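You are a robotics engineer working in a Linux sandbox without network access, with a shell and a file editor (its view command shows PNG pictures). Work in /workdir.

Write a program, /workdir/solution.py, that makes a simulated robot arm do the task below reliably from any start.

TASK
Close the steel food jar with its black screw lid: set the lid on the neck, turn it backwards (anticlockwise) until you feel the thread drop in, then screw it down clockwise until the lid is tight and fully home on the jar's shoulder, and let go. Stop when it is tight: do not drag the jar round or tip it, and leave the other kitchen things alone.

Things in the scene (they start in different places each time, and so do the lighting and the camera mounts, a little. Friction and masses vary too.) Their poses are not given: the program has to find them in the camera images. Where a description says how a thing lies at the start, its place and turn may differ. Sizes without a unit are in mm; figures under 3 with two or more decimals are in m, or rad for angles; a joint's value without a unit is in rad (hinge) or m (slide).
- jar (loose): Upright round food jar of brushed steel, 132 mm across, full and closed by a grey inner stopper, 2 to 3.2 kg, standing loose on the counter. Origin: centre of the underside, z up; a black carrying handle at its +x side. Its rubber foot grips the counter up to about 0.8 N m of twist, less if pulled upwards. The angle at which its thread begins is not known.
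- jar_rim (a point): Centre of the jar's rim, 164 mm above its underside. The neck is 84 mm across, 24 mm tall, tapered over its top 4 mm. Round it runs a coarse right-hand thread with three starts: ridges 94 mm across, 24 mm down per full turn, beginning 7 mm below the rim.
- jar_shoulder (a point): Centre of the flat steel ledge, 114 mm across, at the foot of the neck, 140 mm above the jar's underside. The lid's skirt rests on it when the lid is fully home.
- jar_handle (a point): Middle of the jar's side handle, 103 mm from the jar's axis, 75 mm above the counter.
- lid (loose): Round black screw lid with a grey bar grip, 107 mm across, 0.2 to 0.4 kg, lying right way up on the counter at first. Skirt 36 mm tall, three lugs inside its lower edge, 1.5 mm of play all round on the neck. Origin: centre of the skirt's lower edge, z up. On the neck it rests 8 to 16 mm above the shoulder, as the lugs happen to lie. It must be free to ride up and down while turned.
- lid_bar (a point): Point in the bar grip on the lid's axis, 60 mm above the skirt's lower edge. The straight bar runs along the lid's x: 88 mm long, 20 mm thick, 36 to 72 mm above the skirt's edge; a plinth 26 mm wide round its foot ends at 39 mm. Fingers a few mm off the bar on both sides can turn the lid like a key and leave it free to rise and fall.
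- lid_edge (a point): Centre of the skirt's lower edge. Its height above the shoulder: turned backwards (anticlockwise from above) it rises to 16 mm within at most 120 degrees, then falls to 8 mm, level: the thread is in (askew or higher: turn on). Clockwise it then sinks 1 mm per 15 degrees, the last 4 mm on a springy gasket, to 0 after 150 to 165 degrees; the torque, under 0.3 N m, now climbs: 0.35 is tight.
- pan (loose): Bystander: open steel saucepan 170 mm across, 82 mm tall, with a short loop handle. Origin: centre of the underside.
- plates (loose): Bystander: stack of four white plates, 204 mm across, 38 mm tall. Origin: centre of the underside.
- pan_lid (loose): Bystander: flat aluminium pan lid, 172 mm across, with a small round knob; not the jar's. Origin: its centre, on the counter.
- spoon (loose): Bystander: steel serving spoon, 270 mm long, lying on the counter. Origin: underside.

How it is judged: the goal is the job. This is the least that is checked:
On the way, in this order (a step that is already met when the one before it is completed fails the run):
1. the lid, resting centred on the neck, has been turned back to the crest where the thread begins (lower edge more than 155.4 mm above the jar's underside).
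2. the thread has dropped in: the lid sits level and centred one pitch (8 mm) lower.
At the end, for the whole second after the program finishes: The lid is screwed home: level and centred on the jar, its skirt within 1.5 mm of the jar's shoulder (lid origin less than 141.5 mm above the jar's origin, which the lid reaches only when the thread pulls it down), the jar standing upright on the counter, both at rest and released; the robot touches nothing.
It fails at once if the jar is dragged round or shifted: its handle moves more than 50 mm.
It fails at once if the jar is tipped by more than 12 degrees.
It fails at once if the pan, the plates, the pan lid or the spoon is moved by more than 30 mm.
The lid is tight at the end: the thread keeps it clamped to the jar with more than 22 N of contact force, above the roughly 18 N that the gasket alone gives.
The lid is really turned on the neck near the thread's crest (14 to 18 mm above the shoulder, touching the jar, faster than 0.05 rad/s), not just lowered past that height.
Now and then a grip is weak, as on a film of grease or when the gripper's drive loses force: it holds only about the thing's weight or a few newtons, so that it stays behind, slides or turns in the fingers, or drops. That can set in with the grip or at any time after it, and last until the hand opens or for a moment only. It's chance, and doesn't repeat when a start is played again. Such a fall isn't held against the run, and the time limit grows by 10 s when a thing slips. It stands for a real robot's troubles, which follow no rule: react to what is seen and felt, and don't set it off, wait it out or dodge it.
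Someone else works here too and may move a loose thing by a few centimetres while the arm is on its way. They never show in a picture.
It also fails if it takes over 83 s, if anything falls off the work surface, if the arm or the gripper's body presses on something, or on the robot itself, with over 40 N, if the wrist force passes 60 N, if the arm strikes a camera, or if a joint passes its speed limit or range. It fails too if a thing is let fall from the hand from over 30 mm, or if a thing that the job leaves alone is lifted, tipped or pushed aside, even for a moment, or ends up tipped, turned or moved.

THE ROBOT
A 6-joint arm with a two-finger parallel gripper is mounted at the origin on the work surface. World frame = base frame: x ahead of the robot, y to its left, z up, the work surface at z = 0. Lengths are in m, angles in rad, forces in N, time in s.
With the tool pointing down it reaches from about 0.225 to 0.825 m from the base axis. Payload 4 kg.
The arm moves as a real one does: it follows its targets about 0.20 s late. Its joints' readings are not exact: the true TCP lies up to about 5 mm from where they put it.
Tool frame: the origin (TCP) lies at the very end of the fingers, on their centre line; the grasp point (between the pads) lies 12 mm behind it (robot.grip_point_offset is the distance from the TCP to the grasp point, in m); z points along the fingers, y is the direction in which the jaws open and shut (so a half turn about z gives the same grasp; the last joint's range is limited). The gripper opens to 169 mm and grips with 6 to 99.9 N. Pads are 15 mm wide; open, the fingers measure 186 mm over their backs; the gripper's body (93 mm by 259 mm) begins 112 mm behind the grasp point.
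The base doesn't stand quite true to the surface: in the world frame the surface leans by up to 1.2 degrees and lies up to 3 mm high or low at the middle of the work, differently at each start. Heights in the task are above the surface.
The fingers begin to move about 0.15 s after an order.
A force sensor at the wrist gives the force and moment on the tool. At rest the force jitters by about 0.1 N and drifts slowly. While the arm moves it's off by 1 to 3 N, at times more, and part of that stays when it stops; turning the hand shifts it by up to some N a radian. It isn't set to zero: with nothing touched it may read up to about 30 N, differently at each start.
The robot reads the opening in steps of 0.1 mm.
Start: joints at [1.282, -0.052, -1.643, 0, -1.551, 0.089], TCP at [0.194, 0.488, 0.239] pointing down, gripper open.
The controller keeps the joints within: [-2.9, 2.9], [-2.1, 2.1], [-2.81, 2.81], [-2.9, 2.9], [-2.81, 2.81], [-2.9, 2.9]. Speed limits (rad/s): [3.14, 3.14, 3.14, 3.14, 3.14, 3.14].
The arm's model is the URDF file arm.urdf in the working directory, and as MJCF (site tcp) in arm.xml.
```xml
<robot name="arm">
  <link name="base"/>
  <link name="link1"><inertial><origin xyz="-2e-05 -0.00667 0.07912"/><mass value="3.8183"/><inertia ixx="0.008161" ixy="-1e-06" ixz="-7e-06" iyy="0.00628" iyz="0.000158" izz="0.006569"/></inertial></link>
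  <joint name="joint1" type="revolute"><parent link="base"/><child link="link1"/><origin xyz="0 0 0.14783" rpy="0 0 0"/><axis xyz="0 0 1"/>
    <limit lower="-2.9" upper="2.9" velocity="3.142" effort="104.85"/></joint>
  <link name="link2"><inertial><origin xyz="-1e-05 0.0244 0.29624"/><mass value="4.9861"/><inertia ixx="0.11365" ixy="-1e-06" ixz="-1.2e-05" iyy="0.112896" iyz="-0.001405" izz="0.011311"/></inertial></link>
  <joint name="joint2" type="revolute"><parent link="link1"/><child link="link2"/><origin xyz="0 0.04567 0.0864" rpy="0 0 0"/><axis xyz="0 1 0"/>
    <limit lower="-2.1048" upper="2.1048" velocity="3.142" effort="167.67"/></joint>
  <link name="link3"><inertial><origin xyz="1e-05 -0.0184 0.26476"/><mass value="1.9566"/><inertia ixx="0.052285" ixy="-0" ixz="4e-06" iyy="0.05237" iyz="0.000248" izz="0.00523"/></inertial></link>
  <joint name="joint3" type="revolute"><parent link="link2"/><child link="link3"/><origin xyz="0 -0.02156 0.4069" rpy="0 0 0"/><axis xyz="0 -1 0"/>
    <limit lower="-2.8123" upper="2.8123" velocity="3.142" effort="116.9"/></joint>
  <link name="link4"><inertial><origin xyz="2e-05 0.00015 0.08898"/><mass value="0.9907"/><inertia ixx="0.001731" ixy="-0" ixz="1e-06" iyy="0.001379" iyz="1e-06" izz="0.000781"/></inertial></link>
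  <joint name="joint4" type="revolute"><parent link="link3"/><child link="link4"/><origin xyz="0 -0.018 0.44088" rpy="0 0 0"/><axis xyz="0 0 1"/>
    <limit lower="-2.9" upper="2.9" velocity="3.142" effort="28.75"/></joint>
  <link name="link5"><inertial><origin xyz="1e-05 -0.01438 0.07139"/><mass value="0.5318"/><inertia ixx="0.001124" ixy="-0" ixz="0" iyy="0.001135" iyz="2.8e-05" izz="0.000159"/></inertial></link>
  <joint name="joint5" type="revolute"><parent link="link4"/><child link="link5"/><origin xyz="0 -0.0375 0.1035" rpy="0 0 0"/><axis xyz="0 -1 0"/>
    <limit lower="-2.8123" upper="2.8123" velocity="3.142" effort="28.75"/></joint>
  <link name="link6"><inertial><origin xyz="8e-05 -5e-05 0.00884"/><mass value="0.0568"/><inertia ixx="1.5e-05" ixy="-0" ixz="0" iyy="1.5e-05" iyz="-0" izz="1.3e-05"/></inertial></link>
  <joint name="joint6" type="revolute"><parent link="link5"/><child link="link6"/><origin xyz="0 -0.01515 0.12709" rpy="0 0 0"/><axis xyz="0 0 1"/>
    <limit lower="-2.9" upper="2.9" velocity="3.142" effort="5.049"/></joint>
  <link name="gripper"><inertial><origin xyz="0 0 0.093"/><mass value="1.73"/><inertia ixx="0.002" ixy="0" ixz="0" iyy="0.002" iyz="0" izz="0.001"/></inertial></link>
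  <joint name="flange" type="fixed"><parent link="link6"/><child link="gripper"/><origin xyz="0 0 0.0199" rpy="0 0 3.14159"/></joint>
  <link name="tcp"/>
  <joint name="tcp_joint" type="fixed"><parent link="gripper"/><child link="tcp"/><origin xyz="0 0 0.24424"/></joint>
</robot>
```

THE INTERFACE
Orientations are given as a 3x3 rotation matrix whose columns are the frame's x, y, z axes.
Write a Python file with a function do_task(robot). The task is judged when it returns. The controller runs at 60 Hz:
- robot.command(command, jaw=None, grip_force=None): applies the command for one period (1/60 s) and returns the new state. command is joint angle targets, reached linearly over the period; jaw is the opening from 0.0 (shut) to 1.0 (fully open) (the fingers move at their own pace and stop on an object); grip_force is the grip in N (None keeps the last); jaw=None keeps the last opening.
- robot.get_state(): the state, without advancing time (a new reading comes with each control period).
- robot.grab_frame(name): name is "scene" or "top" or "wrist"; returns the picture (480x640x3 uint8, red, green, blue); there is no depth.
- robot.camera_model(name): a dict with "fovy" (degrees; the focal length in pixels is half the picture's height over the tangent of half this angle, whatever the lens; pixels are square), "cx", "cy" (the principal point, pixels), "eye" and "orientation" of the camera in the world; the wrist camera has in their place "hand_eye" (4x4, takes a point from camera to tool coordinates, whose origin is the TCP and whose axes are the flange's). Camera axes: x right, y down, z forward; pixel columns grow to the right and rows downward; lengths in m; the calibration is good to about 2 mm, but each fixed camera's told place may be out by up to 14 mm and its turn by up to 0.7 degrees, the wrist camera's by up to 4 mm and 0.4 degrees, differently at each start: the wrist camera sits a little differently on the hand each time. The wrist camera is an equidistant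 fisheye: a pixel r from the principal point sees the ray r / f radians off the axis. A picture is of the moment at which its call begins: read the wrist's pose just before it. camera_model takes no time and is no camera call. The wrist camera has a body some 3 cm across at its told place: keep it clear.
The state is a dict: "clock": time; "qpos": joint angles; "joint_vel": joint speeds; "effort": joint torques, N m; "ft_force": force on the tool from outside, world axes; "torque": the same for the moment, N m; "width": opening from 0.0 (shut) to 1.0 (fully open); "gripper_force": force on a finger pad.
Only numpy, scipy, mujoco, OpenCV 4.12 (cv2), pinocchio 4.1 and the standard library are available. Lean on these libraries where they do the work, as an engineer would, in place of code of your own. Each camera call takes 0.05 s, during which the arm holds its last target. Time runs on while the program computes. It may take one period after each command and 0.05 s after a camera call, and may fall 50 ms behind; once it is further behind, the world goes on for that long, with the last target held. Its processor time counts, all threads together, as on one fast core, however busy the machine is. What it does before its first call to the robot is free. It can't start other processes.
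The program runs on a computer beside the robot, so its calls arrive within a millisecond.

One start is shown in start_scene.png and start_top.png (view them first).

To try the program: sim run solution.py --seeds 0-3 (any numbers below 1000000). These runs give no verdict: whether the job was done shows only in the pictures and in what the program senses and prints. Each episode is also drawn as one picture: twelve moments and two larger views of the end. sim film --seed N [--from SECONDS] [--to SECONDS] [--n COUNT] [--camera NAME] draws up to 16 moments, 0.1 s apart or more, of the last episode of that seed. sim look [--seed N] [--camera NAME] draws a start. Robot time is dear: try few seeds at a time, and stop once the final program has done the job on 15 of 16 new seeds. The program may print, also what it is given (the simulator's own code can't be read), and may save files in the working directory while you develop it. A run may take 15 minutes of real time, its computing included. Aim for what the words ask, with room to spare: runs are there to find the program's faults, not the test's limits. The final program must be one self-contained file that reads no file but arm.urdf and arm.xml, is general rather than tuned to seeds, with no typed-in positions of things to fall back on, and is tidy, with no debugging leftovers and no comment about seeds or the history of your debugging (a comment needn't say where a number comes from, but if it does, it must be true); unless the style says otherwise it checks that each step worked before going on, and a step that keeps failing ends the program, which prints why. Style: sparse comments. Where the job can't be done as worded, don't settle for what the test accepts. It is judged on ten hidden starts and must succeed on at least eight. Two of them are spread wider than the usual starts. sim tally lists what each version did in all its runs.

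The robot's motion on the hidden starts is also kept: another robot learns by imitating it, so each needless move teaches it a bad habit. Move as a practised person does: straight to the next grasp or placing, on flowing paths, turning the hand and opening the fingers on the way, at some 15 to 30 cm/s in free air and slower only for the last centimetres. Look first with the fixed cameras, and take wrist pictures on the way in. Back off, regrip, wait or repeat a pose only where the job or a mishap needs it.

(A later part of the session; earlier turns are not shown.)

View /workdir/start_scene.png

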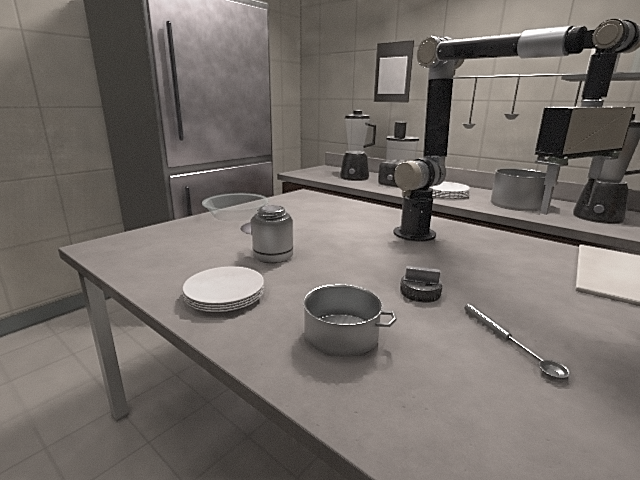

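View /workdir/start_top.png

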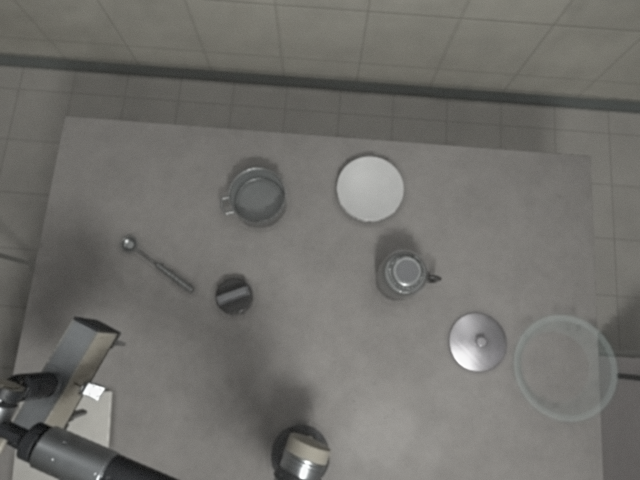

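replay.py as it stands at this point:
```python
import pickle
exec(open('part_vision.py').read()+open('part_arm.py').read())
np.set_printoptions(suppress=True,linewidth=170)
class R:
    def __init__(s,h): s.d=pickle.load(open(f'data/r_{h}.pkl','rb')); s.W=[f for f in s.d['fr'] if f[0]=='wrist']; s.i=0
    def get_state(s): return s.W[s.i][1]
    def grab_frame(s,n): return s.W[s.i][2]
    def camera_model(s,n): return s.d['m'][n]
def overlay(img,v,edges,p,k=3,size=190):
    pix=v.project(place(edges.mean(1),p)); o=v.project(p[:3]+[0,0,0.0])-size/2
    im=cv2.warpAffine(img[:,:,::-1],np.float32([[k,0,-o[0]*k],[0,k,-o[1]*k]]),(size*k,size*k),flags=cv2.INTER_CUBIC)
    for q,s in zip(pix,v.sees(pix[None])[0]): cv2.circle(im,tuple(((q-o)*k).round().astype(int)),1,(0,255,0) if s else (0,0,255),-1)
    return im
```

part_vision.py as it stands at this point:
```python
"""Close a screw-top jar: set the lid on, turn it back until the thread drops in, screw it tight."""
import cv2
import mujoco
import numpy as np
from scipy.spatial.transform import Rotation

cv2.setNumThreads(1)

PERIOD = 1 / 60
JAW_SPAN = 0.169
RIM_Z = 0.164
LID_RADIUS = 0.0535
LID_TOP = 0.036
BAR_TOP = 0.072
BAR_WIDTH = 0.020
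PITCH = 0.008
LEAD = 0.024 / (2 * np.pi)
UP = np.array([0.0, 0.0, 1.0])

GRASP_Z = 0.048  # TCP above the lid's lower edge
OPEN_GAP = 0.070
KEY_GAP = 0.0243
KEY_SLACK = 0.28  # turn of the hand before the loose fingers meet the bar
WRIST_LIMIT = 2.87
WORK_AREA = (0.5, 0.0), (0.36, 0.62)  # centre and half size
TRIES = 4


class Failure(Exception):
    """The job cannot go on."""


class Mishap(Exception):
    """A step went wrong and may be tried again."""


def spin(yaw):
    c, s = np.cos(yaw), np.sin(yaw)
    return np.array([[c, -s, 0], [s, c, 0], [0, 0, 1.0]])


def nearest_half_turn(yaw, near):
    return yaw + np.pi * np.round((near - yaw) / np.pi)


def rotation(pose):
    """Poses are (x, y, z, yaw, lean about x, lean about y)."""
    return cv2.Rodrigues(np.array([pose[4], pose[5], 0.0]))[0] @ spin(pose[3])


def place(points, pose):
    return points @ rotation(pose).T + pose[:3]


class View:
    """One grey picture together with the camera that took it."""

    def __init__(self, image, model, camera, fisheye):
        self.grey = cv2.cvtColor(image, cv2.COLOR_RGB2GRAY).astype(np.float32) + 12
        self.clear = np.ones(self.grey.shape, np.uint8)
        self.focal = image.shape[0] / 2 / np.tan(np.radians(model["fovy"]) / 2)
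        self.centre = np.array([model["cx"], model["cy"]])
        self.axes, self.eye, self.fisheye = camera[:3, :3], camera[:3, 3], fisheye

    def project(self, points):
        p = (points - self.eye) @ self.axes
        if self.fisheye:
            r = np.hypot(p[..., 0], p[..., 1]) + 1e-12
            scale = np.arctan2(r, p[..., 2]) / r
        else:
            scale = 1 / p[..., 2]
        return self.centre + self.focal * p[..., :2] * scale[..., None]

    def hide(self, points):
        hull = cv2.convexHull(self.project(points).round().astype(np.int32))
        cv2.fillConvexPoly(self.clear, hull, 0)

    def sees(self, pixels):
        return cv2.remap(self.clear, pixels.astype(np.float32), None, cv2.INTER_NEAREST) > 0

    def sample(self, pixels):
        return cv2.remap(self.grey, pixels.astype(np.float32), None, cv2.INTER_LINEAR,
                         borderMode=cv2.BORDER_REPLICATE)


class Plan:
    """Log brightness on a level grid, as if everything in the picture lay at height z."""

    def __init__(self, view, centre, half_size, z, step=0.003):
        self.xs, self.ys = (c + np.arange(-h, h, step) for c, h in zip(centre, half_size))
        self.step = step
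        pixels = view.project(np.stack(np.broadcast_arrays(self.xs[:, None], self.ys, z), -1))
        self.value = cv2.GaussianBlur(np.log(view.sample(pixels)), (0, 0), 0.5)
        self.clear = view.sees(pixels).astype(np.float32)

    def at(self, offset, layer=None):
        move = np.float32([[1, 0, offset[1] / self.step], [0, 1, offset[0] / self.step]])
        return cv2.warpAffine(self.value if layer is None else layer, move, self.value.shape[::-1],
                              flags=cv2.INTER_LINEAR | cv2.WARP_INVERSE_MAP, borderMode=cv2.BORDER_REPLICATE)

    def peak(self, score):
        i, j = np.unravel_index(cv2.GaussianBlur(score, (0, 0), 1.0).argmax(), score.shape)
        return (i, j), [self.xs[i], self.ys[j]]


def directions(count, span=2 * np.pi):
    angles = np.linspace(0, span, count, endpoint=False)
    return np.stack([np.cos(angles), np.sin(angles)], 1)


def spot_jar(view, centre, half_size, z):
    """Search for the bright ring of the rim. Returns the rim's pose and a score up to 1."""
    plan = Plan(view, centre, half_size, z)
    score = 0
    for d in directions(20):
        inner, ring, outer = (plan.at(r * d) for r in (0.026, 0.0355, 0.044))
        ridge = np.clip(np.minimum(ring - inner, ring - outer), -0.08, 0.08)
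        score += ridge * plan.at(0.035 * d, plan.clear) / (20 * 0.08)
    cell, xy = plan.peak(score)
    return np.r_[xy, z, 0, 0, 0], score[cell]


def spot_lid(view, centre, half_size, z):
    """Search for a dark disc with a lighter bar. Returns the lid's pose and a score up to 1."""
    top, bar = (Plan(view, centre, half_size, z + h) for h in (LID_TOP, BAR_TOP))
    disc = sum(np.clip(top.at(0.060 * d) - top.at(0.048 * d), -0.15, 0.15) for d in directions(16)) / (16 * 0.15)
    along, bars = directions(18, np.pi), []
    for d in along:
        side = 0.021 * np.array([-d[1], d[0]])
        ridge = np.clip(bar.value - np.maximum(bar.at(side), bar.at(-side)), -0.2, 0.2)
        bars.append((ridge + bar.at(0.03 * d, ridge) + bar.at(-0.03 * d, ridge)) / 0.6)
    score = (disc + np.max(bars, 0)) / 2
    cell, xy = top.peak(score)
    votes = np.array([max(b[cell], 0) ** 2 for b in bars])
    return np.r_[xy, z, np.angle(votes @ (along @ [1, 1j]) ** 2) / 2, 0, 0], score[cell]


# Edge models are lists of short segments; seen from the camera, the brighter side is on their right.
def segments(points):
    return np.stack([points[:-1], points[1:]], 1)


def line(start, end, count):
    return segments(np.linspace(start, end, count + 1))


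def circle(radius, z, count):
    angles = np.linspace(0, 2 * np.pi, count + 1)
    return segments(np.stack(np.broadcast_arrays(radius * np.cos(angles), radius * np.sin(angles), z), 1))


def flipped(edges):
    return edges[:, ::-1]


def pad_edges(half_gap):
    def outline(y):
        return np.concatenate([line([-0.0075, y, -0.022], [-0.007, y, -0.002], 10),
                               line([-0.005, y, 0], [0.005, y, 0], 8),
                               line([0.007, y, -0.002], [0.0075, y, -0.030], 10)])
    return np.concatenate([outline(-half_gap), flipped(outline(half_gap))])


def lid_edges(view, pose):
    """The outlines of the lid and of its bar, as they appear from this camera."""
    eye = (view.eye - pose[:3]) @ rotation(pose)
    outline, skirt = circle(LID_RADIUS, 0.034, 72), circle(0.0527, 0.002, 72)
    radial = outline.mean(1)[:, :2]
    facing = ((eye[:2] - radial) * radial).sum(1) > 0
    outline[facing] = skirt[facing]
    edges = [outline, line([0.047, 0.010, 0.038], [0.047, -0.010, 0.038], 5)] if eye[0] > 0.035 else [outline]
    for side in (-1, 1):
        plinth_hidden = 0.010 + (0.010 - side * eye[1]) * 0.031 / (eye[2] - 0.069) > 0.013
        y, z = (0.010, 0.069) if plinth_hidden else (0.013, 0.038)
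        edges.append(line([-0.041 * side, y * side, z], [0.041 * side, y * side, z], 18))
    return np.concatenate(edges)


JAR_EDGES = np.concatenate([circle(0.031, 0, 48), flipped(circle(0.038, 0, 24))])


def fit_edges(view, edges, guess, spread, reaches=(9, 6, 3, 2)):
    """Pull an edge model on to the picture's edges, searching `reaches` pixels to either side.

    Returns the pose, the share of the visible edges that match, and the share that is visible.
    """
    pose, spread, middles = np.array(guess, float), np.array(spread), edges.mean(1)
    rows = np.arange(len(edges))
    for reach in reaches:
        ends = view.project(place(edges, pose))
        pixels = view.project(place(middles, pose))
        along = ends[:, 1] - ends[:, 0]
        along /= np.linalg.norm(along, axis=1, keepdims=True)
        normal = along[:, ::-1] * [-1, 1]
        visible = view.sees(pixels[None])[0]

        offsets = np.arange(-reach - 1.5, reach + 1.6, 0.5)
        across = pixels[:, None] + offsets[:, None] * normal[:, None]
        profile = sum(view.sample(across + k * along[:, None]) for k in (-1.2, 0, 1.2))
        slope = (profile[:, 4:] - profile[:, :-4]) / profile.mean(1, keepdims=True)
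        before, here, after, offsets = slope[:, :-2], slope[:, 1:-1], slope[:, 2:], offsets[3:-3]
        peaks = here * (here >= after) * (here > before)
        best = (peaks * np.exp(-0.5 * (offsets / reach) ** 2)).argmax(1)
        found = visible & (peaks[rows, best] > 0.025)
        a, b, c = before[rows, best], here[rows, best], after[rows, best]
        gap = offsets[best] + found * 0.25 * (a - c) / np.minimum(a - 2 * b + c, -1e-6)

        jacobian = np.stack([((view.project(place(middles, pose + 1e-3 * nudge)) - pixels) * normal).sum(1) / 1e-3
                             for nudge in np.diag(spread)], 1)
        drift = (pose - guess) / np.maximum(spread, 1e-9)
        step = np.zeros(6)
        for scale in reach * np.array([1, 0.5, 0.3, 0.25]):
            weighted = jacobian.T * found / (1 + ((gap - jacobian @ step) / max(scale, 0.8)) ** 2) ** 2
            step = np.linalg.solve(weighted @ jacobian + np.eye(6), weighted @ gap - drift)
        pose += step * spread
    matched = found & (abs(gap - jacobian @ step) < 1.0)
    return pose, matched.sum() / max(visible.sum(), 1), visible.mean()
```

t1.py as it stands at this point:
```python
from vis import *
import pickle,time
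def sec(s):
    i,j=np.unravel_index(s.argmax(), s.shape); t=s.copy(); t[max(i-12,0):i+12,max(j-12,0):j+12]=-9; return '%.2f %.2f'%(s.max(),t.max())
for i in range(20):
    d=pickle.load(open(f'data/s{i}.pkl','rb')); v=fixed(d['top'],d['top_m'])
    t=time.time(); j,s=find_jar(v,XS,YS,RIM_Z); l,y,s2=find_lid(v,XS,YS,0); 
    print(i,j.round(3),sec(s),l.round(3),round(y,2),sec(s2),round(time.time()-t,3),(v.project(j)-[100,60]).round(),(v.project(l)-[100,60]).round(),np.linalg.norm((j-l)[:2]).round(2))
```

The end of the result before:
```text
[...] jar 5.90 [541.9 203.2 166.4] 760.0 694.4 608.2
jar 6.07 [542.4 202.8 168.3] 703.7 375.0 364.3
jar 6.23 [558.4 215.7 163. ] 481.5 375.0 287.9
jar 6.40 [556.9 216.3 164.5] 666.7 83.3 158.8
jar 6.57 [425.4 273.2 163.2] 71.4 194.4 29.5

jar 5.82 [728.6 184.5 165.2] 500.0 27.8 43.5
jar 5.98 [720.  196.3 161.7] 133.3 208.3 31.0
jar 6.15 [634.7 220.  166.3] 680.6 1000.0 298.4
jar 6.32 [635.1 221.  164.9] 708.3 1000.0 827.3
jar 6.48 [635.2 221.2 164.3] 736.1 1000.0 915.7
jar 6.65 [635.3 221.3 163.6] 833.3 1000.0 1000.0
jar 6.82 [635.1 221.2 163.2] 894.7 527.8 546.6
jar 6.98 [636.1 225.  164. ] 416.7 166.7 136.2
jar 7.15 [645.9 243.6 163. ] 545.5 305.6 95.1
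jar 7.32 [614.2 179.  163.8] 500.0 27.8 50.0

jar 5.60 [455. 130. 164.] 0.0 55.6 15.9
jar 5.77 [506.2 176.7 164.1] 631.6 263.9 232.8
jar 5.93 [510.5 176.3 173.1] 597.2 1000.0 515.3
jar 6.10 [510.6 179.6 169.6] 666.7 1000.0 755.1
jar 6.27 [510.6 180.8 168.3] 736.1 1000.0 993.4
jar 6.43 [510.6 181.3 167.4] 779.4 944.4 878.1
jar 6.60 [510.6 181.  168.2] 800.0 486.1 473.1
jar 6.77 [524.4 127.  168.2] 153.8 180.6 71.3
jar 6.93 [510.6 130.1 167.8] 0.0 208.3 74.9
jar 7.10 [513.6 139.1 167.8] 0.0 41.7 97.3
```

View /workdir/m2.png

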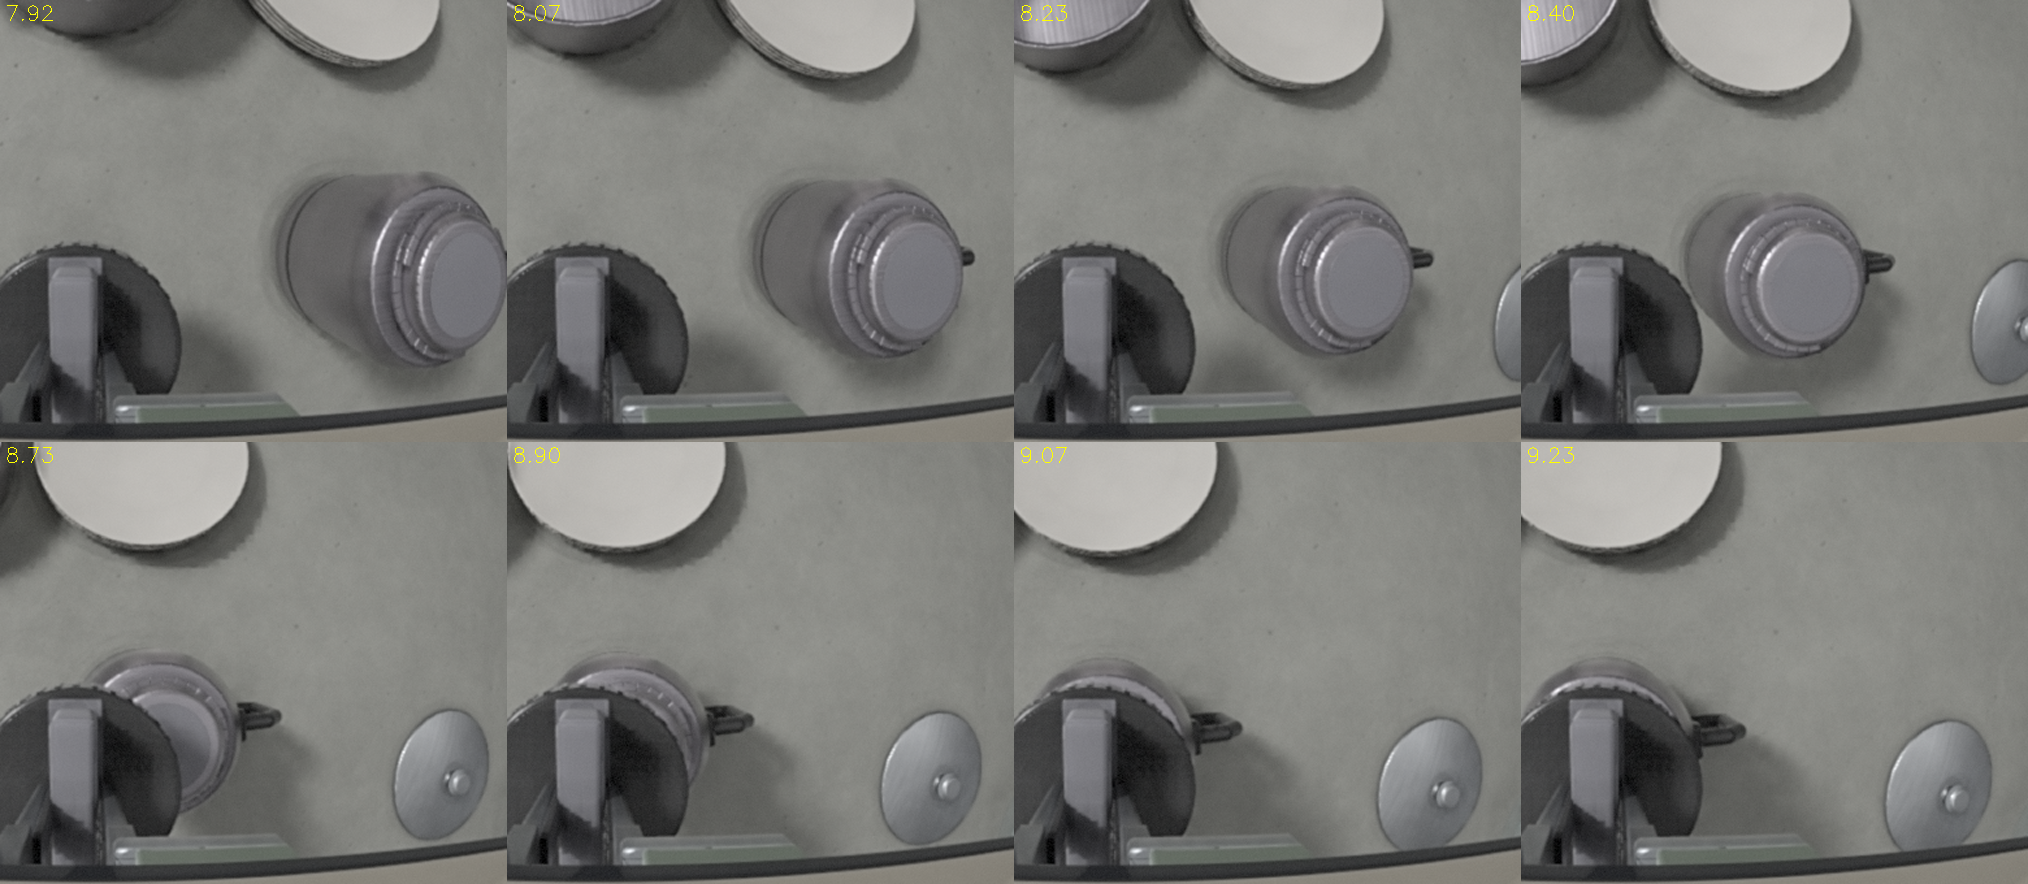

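```bash
cd /workdir; cat > jarset.py <<'E'
from replay import *
import re,os
def truth(h):
    T=open(f'data/r_{h}.txt').read().split('\n'); tl=float([l for l in T if l.startswith('land')][-1].split()[1])
    F=np.array([[float(x) for x in re.findall(r'-?\d+\.?\d*',l)] for l in T if l.startswith('fit')])
    H=np.array([[float(x) for x in re.findall(r'-?\d+\.?\d*',l)] for l in T if l.startswith('held')])
    K=F[F[:,0]>tl]; return np.r_[K[:,1:3].mean(0),K[-1,3]+24]/1e3,tl,H
def views(h):
    tr,tl,H=truth(h); r=R(h); a=Arm(r); a.calibrate_wrist(); out=[]
    for r.i in range(len(r.W)):
        t=r.W[r.i][1]['clock']; k=abs(H[:,0]-t).argmin()
        if abs(H[k,0]-t)>0.02 or t<tl-3.2: continue
        v=a.wrist_view(); hd=a.pose()
        v.hide(place(np.concatenate([circle(0.056,z,24)[:,0] for z in (0,LID_TOP)]),np.r_[hd[:3]+spin(hd[3])@H[k,1:4]/1e3,0,0,0]))
        if np.linalg.norm(hd[:2]-tr[:2])<0.26 and hd[2]>0.17: out.append((t,v,r.W[r.i][2],hd))
    return tr,out
RUNS=('22c7','989d','6f7d','8673','b4cb','4c44')
if __name__=='__main__':
    rows=[]
    for h in RUNS:
        tr,V=views(h); p=np.r_[tr,0,0,0]; E=np.concatenate([circle(.031,0,16),circle(.038,0,16),circle(.057,-.024,16)])
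        rows.append(np.vstack([overlay(x[2],x[1],E,p,k=2.4 if 0 else 2,size=180) for x in [min(V,key=lambda x:abs(np.linalg.norm(x[3][:2]-tr[:2])-d)) for d in (.19,.12,.07)]]))
    cv2.imwrite('m.png',np.hstack(rows))
E
python jarset.py
```

View /workdir/m.png

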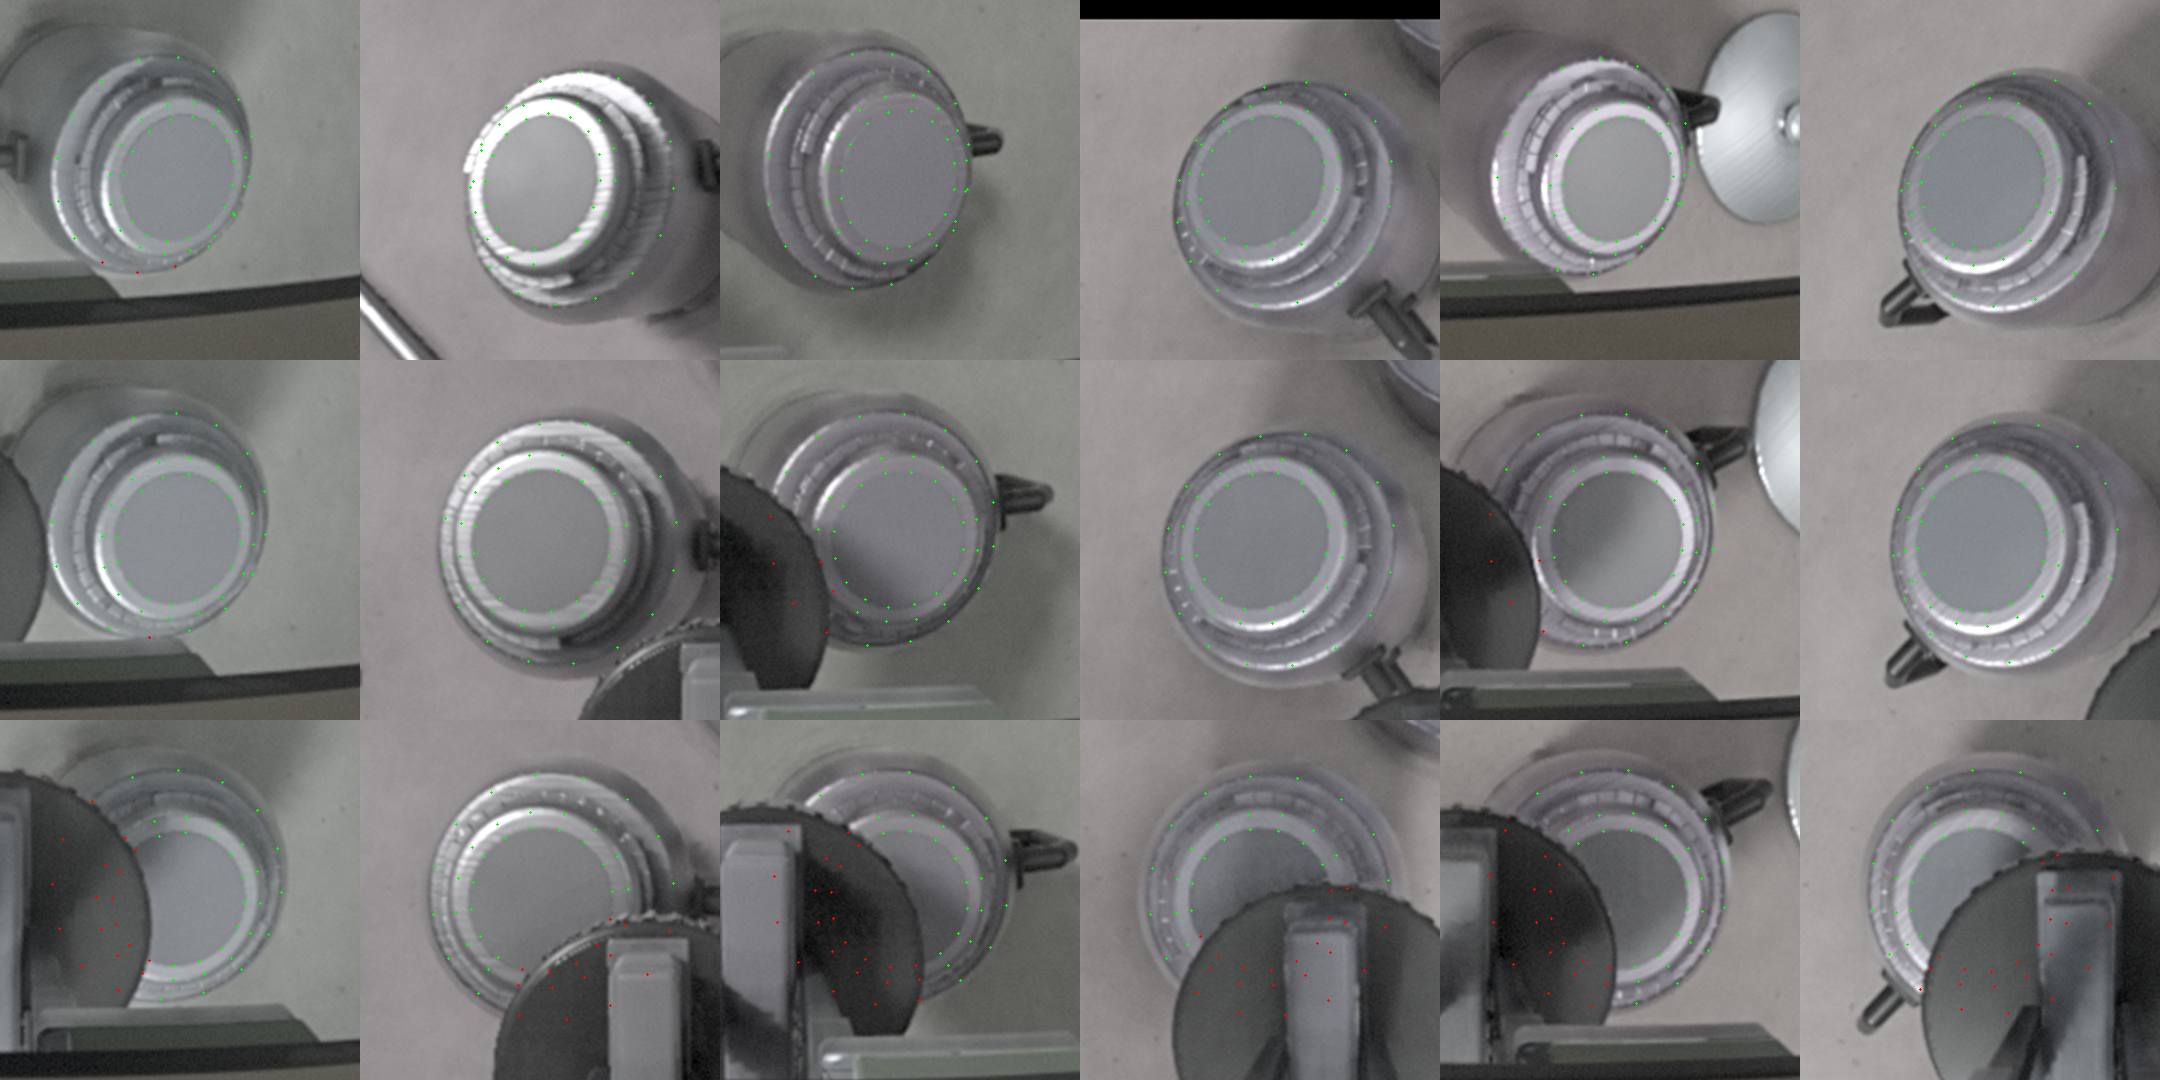

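```bash
cd /workdir; python - <<'E'
s=open('part_vision.py').read()
a=s.index('def spot_jar'); b=s.index('def spot_lid')
s=s[:a]+'''def spot_jar(view, centre, half_size, z):
    """Search for the edges of stopper, rim and ledge. Returns the rim's pose and a score up to 1."""
    rim, ledge = (Plan(view, centre, half_size, z - depth) for depth in (0, NECK_HEIGHT))
    score = 0
    for d in directions(20):
        for plan, bright, dark in ((rim, 0.035, 0.027), (rim, 0.036, 0.043), (ledge, 0.0545, 0.0605)):
            contrast = np.clip((plan.at(bright * d) - plan.at(dark * d)) / 0.06, -1, 1)
            score += contrast * plan.at(bright * d, plan.clear) / 60
        score -= np.minimum(abs(rim.at(0.024 * d) - rim.at(0.016 * d)) / 0.1, 1) / 60
    cell, xy = rim.peak(score)
    return np.r_[xy, z, 0, 0, 0], score[cell]


'''+s[b:]
s=s.replace("JAR_EDGES = np.concatenate([circle(0.031, 0, 48), flipped(circle(0.038, 0, 24))])","JAR_EDGES = np.concatenate([circle(0.031, 0, 48), flipped(circle(0.0387, -0.0005, 36)),\n                            flipped(circle(0.0575, -0.0245, 36))])")
s=s.replace("RIM_Z = 0.164\n","RIM_Z = 0.164\nNECK_HEIGHT = 0.024\n")
s=s.replace("    matched = found &","    DBG_RES[:] = [np.where(found, gap - jacobian @ step, np.nan)] # DBG(\n    matched = found &").replace("cv2.setNumThreads(1)\n","cv2.setNumThreads(1)\nDBG_RES = [] # DBG(\n")
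open('part_vision.py','w').write(s)
E
cat > t6.py <<'E'
from jarset import *
import time
for i in range(20):
    d=pickle.load(open(f'data/s{i}.pkl','rb')); T=np.eye(4);T[:3,:3]=d['top_m']['orientation'];T[:3,3]=d['top_m']['eye']; v=View(d['top'],d['top_m'],T,False)
    t=time.time();p,s=spot_jar(v,*WORK_AREA,RIM_Z); t=time.time()-t
    v.hide(place(circle(.09,0,12)[:,0],p)); p2,s2=spot_jar(v,*WORK_AREA,RIM_Z); l,sl=spot_lid(v,*WORK_AREA,0)
    print(p[:2].round(3),round(s,2),round(s2,2),round(t,3),l[:2].round(3),round(sl,2))
for h in RUNS:
    tr,V=views(h); print(h); A=np.zeros((3,3));b=np.zeros(3)
    for t,v,img,hd in V:
        g,sc=spot_jar(v,tr[:2]+.011,(.13,.13),.164); p,m,vis=fit_edges(v,JAR_EDGES,g,[.01,.01,.008,0,0,0],(6,3,2)); r=DBG_RES[0]
        ray=p[:3]-v.eye; ray/=np.linalg.norm(ray); e=p[:3]-tr; ok=m>.5 and vis>.4 and sc>.2
        if ok:
            W=(m*vis)**2/(0.08+np.linalg.norm((p[:3]-v.eye)[:2]))**2*(np.eye(3)-0.98*np.outer(ray,ray)); A+=W;b+=W@e
        print('  d %.2f sc %.2f m %.2f vis %.2f'%(np.linalg.norm(hd[:2]-tr[:2]),sc,m,vis),((g[:2]-tr[:2])*1e3).round(0),(e*1e3).round(1),((e-ray*e[2]/ray[2])*1e3).round(1)[:2],np.round([np.nanmedian(x) for x in (r[:48],r[48:84],r[84:])],2),(np.linalg.solve(A,b)*1e3).round(1) if ok else '')
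E
python -W ignore t6.py
```

```text
[0.506 0.121] 0.7 0.29 0.096 [ 0.485 -0.23 ] 0.94
[0.551 0.211] 0.92 0.23 0.091 [ 0.428 -0.071] 1.0
[ 0.494 -0.098] 0.7 0.27 0.105 [0.485 0.121] 0.98
[ 0.485 -0.128] 0.77 0.31 0.095 [0.581 0.28 ] 0.97
[0.626 0.223] 0.72 0.22 0.092 [ 0.419 -0.206] 0.94
[ 0.425 -0.275] 0.67 0.34 0.094 [0.557 0.118] 0.96
[0.506 0.181] 0.62 0.23 0.094 [ 0.485 -0.206] 0.98
[ 0.548 -0.224] 0.63 0.28 0.093 [0.494 0.25 ] 0.94
[0.368 0.229] 0.81 0.24 0.092 [ 0.449 -0.305] 0.95
[0.464 0.13 ] 0.74 0.29 0.093 [ 0.416 -0.158] 0.9
[ 0.521 -0.053] 0.79 0.34 0.093 [0.434 0.139] 0.85
[0.518 0.184] 0.76 0.22 0.092 [ 0.419 -0.188] 0.95
[ 0.452 -0.26 ] 0.95 0.33 0.095 [0.494 0.337] 0.98
[ 0.473 -0.245] 0.8 0.33 0.094 [0.545 0.322] 0.69
[ 0.557 -0.074] 0.96 0.3 0.096 [0.608 0.253] 0.79
[0.461 0.238] 0.93 0.39 0.096 [ 0.425 -0.203] 0.89
[ 0.587 -0.365] 0.75 0.33 0.096 [0.374 0.235] 1.0
[0.443 0.184] 0.67 0.24 0.094 [ 0.395 -0.089] 1.0
[ 0.503 -0.092] 0.75 0.26 0.092 [0.485 0.205] 0.99
[ 0.554 -0.071] 0.83 0.35 0.094 [0.485 0.313] 0.99
22c7
  d 0.22 sc 0.44 m 0.56 vis 0.72 [1. 4.] [-0.  -0.7 -5.2] [1.9 2.7] [0.28 0.03 1.13] [-0.  -0.7 -5.2]
  d 0.18 sc 0.75 m 0.55 vis 0.95 [1. 4.] [ 0.1  0.  -4.3] [1.5 2.2] [ 0.4  -0.04  1.38] [ 0.1 -0.1 -4.5]
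  d 0.13 sc 0.69 m 0.66 vis 0.95 [1. 1.] [-0.4  0.4 -5. ] [1.1 2. ] [ 0.49 -0.12  1.  ] [ 0.1  0.5 -4. ]
  d 0.08 sc 0.35 m 0.58 vis 0.64 [1. 4.] [-0.1  1.2 -4. ] [0.9 1.9] [ 1.04 -0.11  0.76] [ 0.2  0.9 -3.3]
  d 0.04 sc 0.17 m 0.08 vis 1.00 [130.  37.] [128.8  40.3  -2.9] [128.3  40.1] [-1.58 -0.04  0.13] 
  d 0.02 sc 0.13 m 0.07 vis 1.00 [130.  25.] [132.2  25.2  -1.6] [131.8  25.1] [0.69 0.56 0.02] 
  d 0.01 sc 0.15 m 0.07 vis 1.00 [121.  31.] [121.9  31.9  -3.6] [121.2  31.3] [1.99 0.04 0.21] 
989d
  d 0.24 sc 0.85 m 0.88 vis 1.00 [-2.  1.] [-1.   6.2 -5.8] [-1.2  1.6] [ 0.01 -0.18  0.25] [-1.   6.2 -5.8]
  d 0.20 sc 0.80 m 0.87 vis 1.00 [-2.  1.] [-0.8  6.3 -8.2] [-0.7  1.4] [0.53 0.12 0.26] [-0.8  5.4 -5.8]
  d 0.16 sc 0.76 m 0.76 vis 1.00 [1. 1.] [-0.6  4.9 -8.1] [-0.3  1.4] [0.73 0.23 0.18] [-0.7  4.3 -4.9]
  d 0.12 sc 0.76 m 0.70 vis 1.00 [1. 1.] [-0.6  0.8 -0.5] [-0.6  0.6] [ 0.08 -0.06  0.95] [-0.7  2.  -1.7]
  d 0.07 sc 0.51 m 0.69 vis 0.72 [1. 1.] [-0.4  1.  -2.7] [-0.1  0.6] [ 0.3  -0.43  0.84] [-0.6  1.4 -1. ]
  d 0.04 sc 0.15 m 0.10 vis 1.00 [-23.  94.] [-23.5  91.    4.6] [-24.6  92.6] [-1.03 -1.18 -0.02] 
  d 0.02 sc 0.15 m 0.08 vis 0.97 [-17. 106.] [-17.9 109.5  -0.7] [-17.8 109.2] [  nan -0.3   0.07] 
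  d 0.00 sc 0.13 m 0.07 vis 0.97 [-11. 118.] [-10.9 116.8   4. ] [-12.  118.1] [  nan -0.29 -0.25] 
  d 0.00 sc 0.14 m 0.10 vis 1.00 [  70. -119.] [  71.  -119.8   -5.5] [  70.8 -117. ] [ nan 0.12 0.17] 
6f7d
  d 0.21 sc 0.14 m 0.07 vis 1.00 [ 82. -29.] [ 78.8 -28.7   9.8] [ 80.  -37.6] [-0.12 -0.28 -0.25] 
  d 0.18 sc 0.15 m 0.07 vis 0.94 [ 70. 139.] [ 72.5 137.8   8.9] [ 73.1 136.8] [  nan -0.06 -0.12] 
  d 0.14 sc 0.18 m 0.15 vis 1.00 [91. 88.] [92.9 87.1 13. ] [94.5 85.2] [  nan -0.1  -0.18] 
  d 0.10 sc 0.18 m 0.12 vis 0.98 [94. 61.] [95.9 59.6 10.8] [97.2 58.7] [  nan -0.18  0.16] 
  d 0.06 sc 0.22 m 0.12 vis 0.94 [94. 49.] [93.3 49.5  6.7] [94.  49.6] [ nan 0.06 0.17] 
  d 0.03 sc 0.18 m 0.10 vis 0.96 [97. 37.] [98.3 35.5 12.8] [99.7 36.5] [  nan -0.03 -0.01] 
  d 0.01 sc 0.16 m 0.11 vis 0.95 [97. 34.] [98.3 33.   8.9] [99.3 34.2] [  nan -0.31 -0.1 ] 
  d 0.00 sc 0.15 m 0.09 vis 0.97 [ 76. -80.] [ 74.1 -80.1  10.5] [ 74.3 -82.7] [-0.05 -0.1  -0.17] 
8673
  d 0.23 sc 0.41 m 0.53 vis 1.00 [-2. -2.] [-0.1  3.3 -6.6] [-1.  -0.8] [ 0.44 -0.11  1.06] [-0.1  3.3 -6.6]
  d 0.19 sc 0.62 m 0.56 vis 1.00 [-2. -2.] [-0.4  2.1 -5.6] [-0.8 -0.5] [ 0.62 -0.12  1.18] [-0.3  2.2 -5.5]
  d 0.14 sc 0.64 m 0.58 vis 1.00 [-2. -2.] [-0.4  1.1 -4.2] [-0.4 -0.3] [ 0.47 -0.14  1.29] [-0.4  1.4 -4.3]
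  d 0.10 sc 0.49 m 0.68 vis 0.94 [-2. -2.] [-0.3  0.8 -2.5] [-0.1  0.3] [0.36 0.09 1.79] [-0.4  1.  -3.6]
  d 0.05 sc 0.20 m 0.13 vis 0.90 [ 61. -92.] [ 59.6 -91.2  -1.3] [ 59.5 -91. ] [-0.22  0.13 -0.06] 
  d 0.02 sc 0.14 m 0.09 vis 1.00 [-83. 103.] [-82.9 106.2   5.4] [-85.3 108.1] [  nan -0.27  0.01] 
  d 0.01 sc 0.18 m 0.09 vis 1.00 [-71. 115.] [-70.2 117.    6.2] [-72.9 119.2] [ 0.21 -0.13 -0.16] 
  d 0.00 sc 0.18 m 0.12 vis 1.00 [-62. 121.] [-65.7 126.    0.3] [-65.9 126.1] [  nan -0.18  0.39] 
b4cb
  d 0.25 sc 0.17 m 0.14 vis 0.85 [ 100. -113.] [  98.  -111.9    5. ] [  97.3 -117.5] [  nan -0.11  0.06] 
  d 0.21 sc 0.33 m 0.67 vis 0.68 [1. 4.] [-2.8 -2.5 -7.5] [0.2 1.9] [0.72 0.54 0.26] [-2.8 -2.5 -7.5]
  d 0.18 sc 0.58 m 0.58 vis 1.00 [4. 4.] [ -3.5  -3.5 -12.4] [0.9 2.2] [0.99 0.06 0.37] [-2.8 -2.6 -9.4]
  d 0.14 sc 0.45 m 0.63 vis 1.00 [4. 4.] [ -3.   -2.1 -12.6] [0.9 2. ] [ 0.99 -0.04  0.44] [-2.2 -1.5 -8.9]
  d 0.10 sc 0.27 m 0.68 vis 0.89 [1. 4.] [ -2.4  -0.5 -11.8] [0.9 1.8] [ 0.91 -0.19  0.6 ] [-1.6 -0.5 -7.7]
  d 0.07 sc 0.25 m 0.15 vis 0.93 [-47. -41.] [-48.  -42.2   3.5] [-49.4 -43. ] [-0.82 -0.51  0.21] 
  d 0.03 sc 0.14 m 0.13 vis 0.97 [-53. -80.] [-54.3 -78.3   2.1] [-55.1 -78.9] [-0.28 -0.59 -0.06] 
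  d 0.01 sc 0.19 m 0.12 vis 0.94 [-53. -86.] [-53.2 -83.9  -3.6] [-51.9 -83.1] [0.4  0.43 0.27] 
  d 0.00 sc 0.18 m 0.09 vis 1.00 [ -47. -119.] [ -46.1 -119.8    5. ] [ -47.9 -121.3] [-0.69 -0.17  0.06] 
4c44
  d 0.23 sc 0.48 m 0.54 vis 0.97 [-2. -2.] [-1.5  0.6 -4.4] [-1.  -2.1] [ 0.05 -0.1   0.96] [-1.5  0.6 -4.4]
  d 0.18 sc 0.69 m 0.63 vis 1.00 [-2. -2.] [-1.1 -0.7  0.2] [-1.1 -0.6] [ 0.09 -0.29  1.21] [-1.4  0.2 -2.4]
  d 0.14 sc 0.65 m 0.67 vis 1.00 [-2.  1.] [-1.   0.1 -0.8] [-0.9 -0.2] [ 0.09 -0.1   1.28] [-1.3  0.4 -2.4]
  d 0.09 sc 0.54 m 0.70 vis 0.88 [-2. -2.] [-1.   0.3 -1.1] [-0.8  0. ] [ 0.03 -0.07  1.51] [-1.3  0.5 -2.3]
  d 0.05 sc 0.17 m 0.05 vis 0.92 [  67. -116.] [  70.1 -114.9   -5.2] [  69.9 -113.4] [ nan 0.89 0.14] 
  d 0.02 sc 0.14 m 0.07 vis 0.94 [  64. -101.] [  68.9 -101.8   -4.5] [  68.7 -100.4] [nan nan 0.1] 
  d 0.01 sc 0.13 m 0.06 vis 0.90 [ 64. -86.] [ 61.4 -82.1  -1. ] [ 61.4 -81.8] [ 0.21 -0.23  0.65] 
  d 0.00 sc 0.15 m 0.05 vis 0.82 [ 43. -98.] [ 39.8 -92.5   8.1] [ 39.1 -95.8] [-0.57 -0.79 -0.4 ]
```

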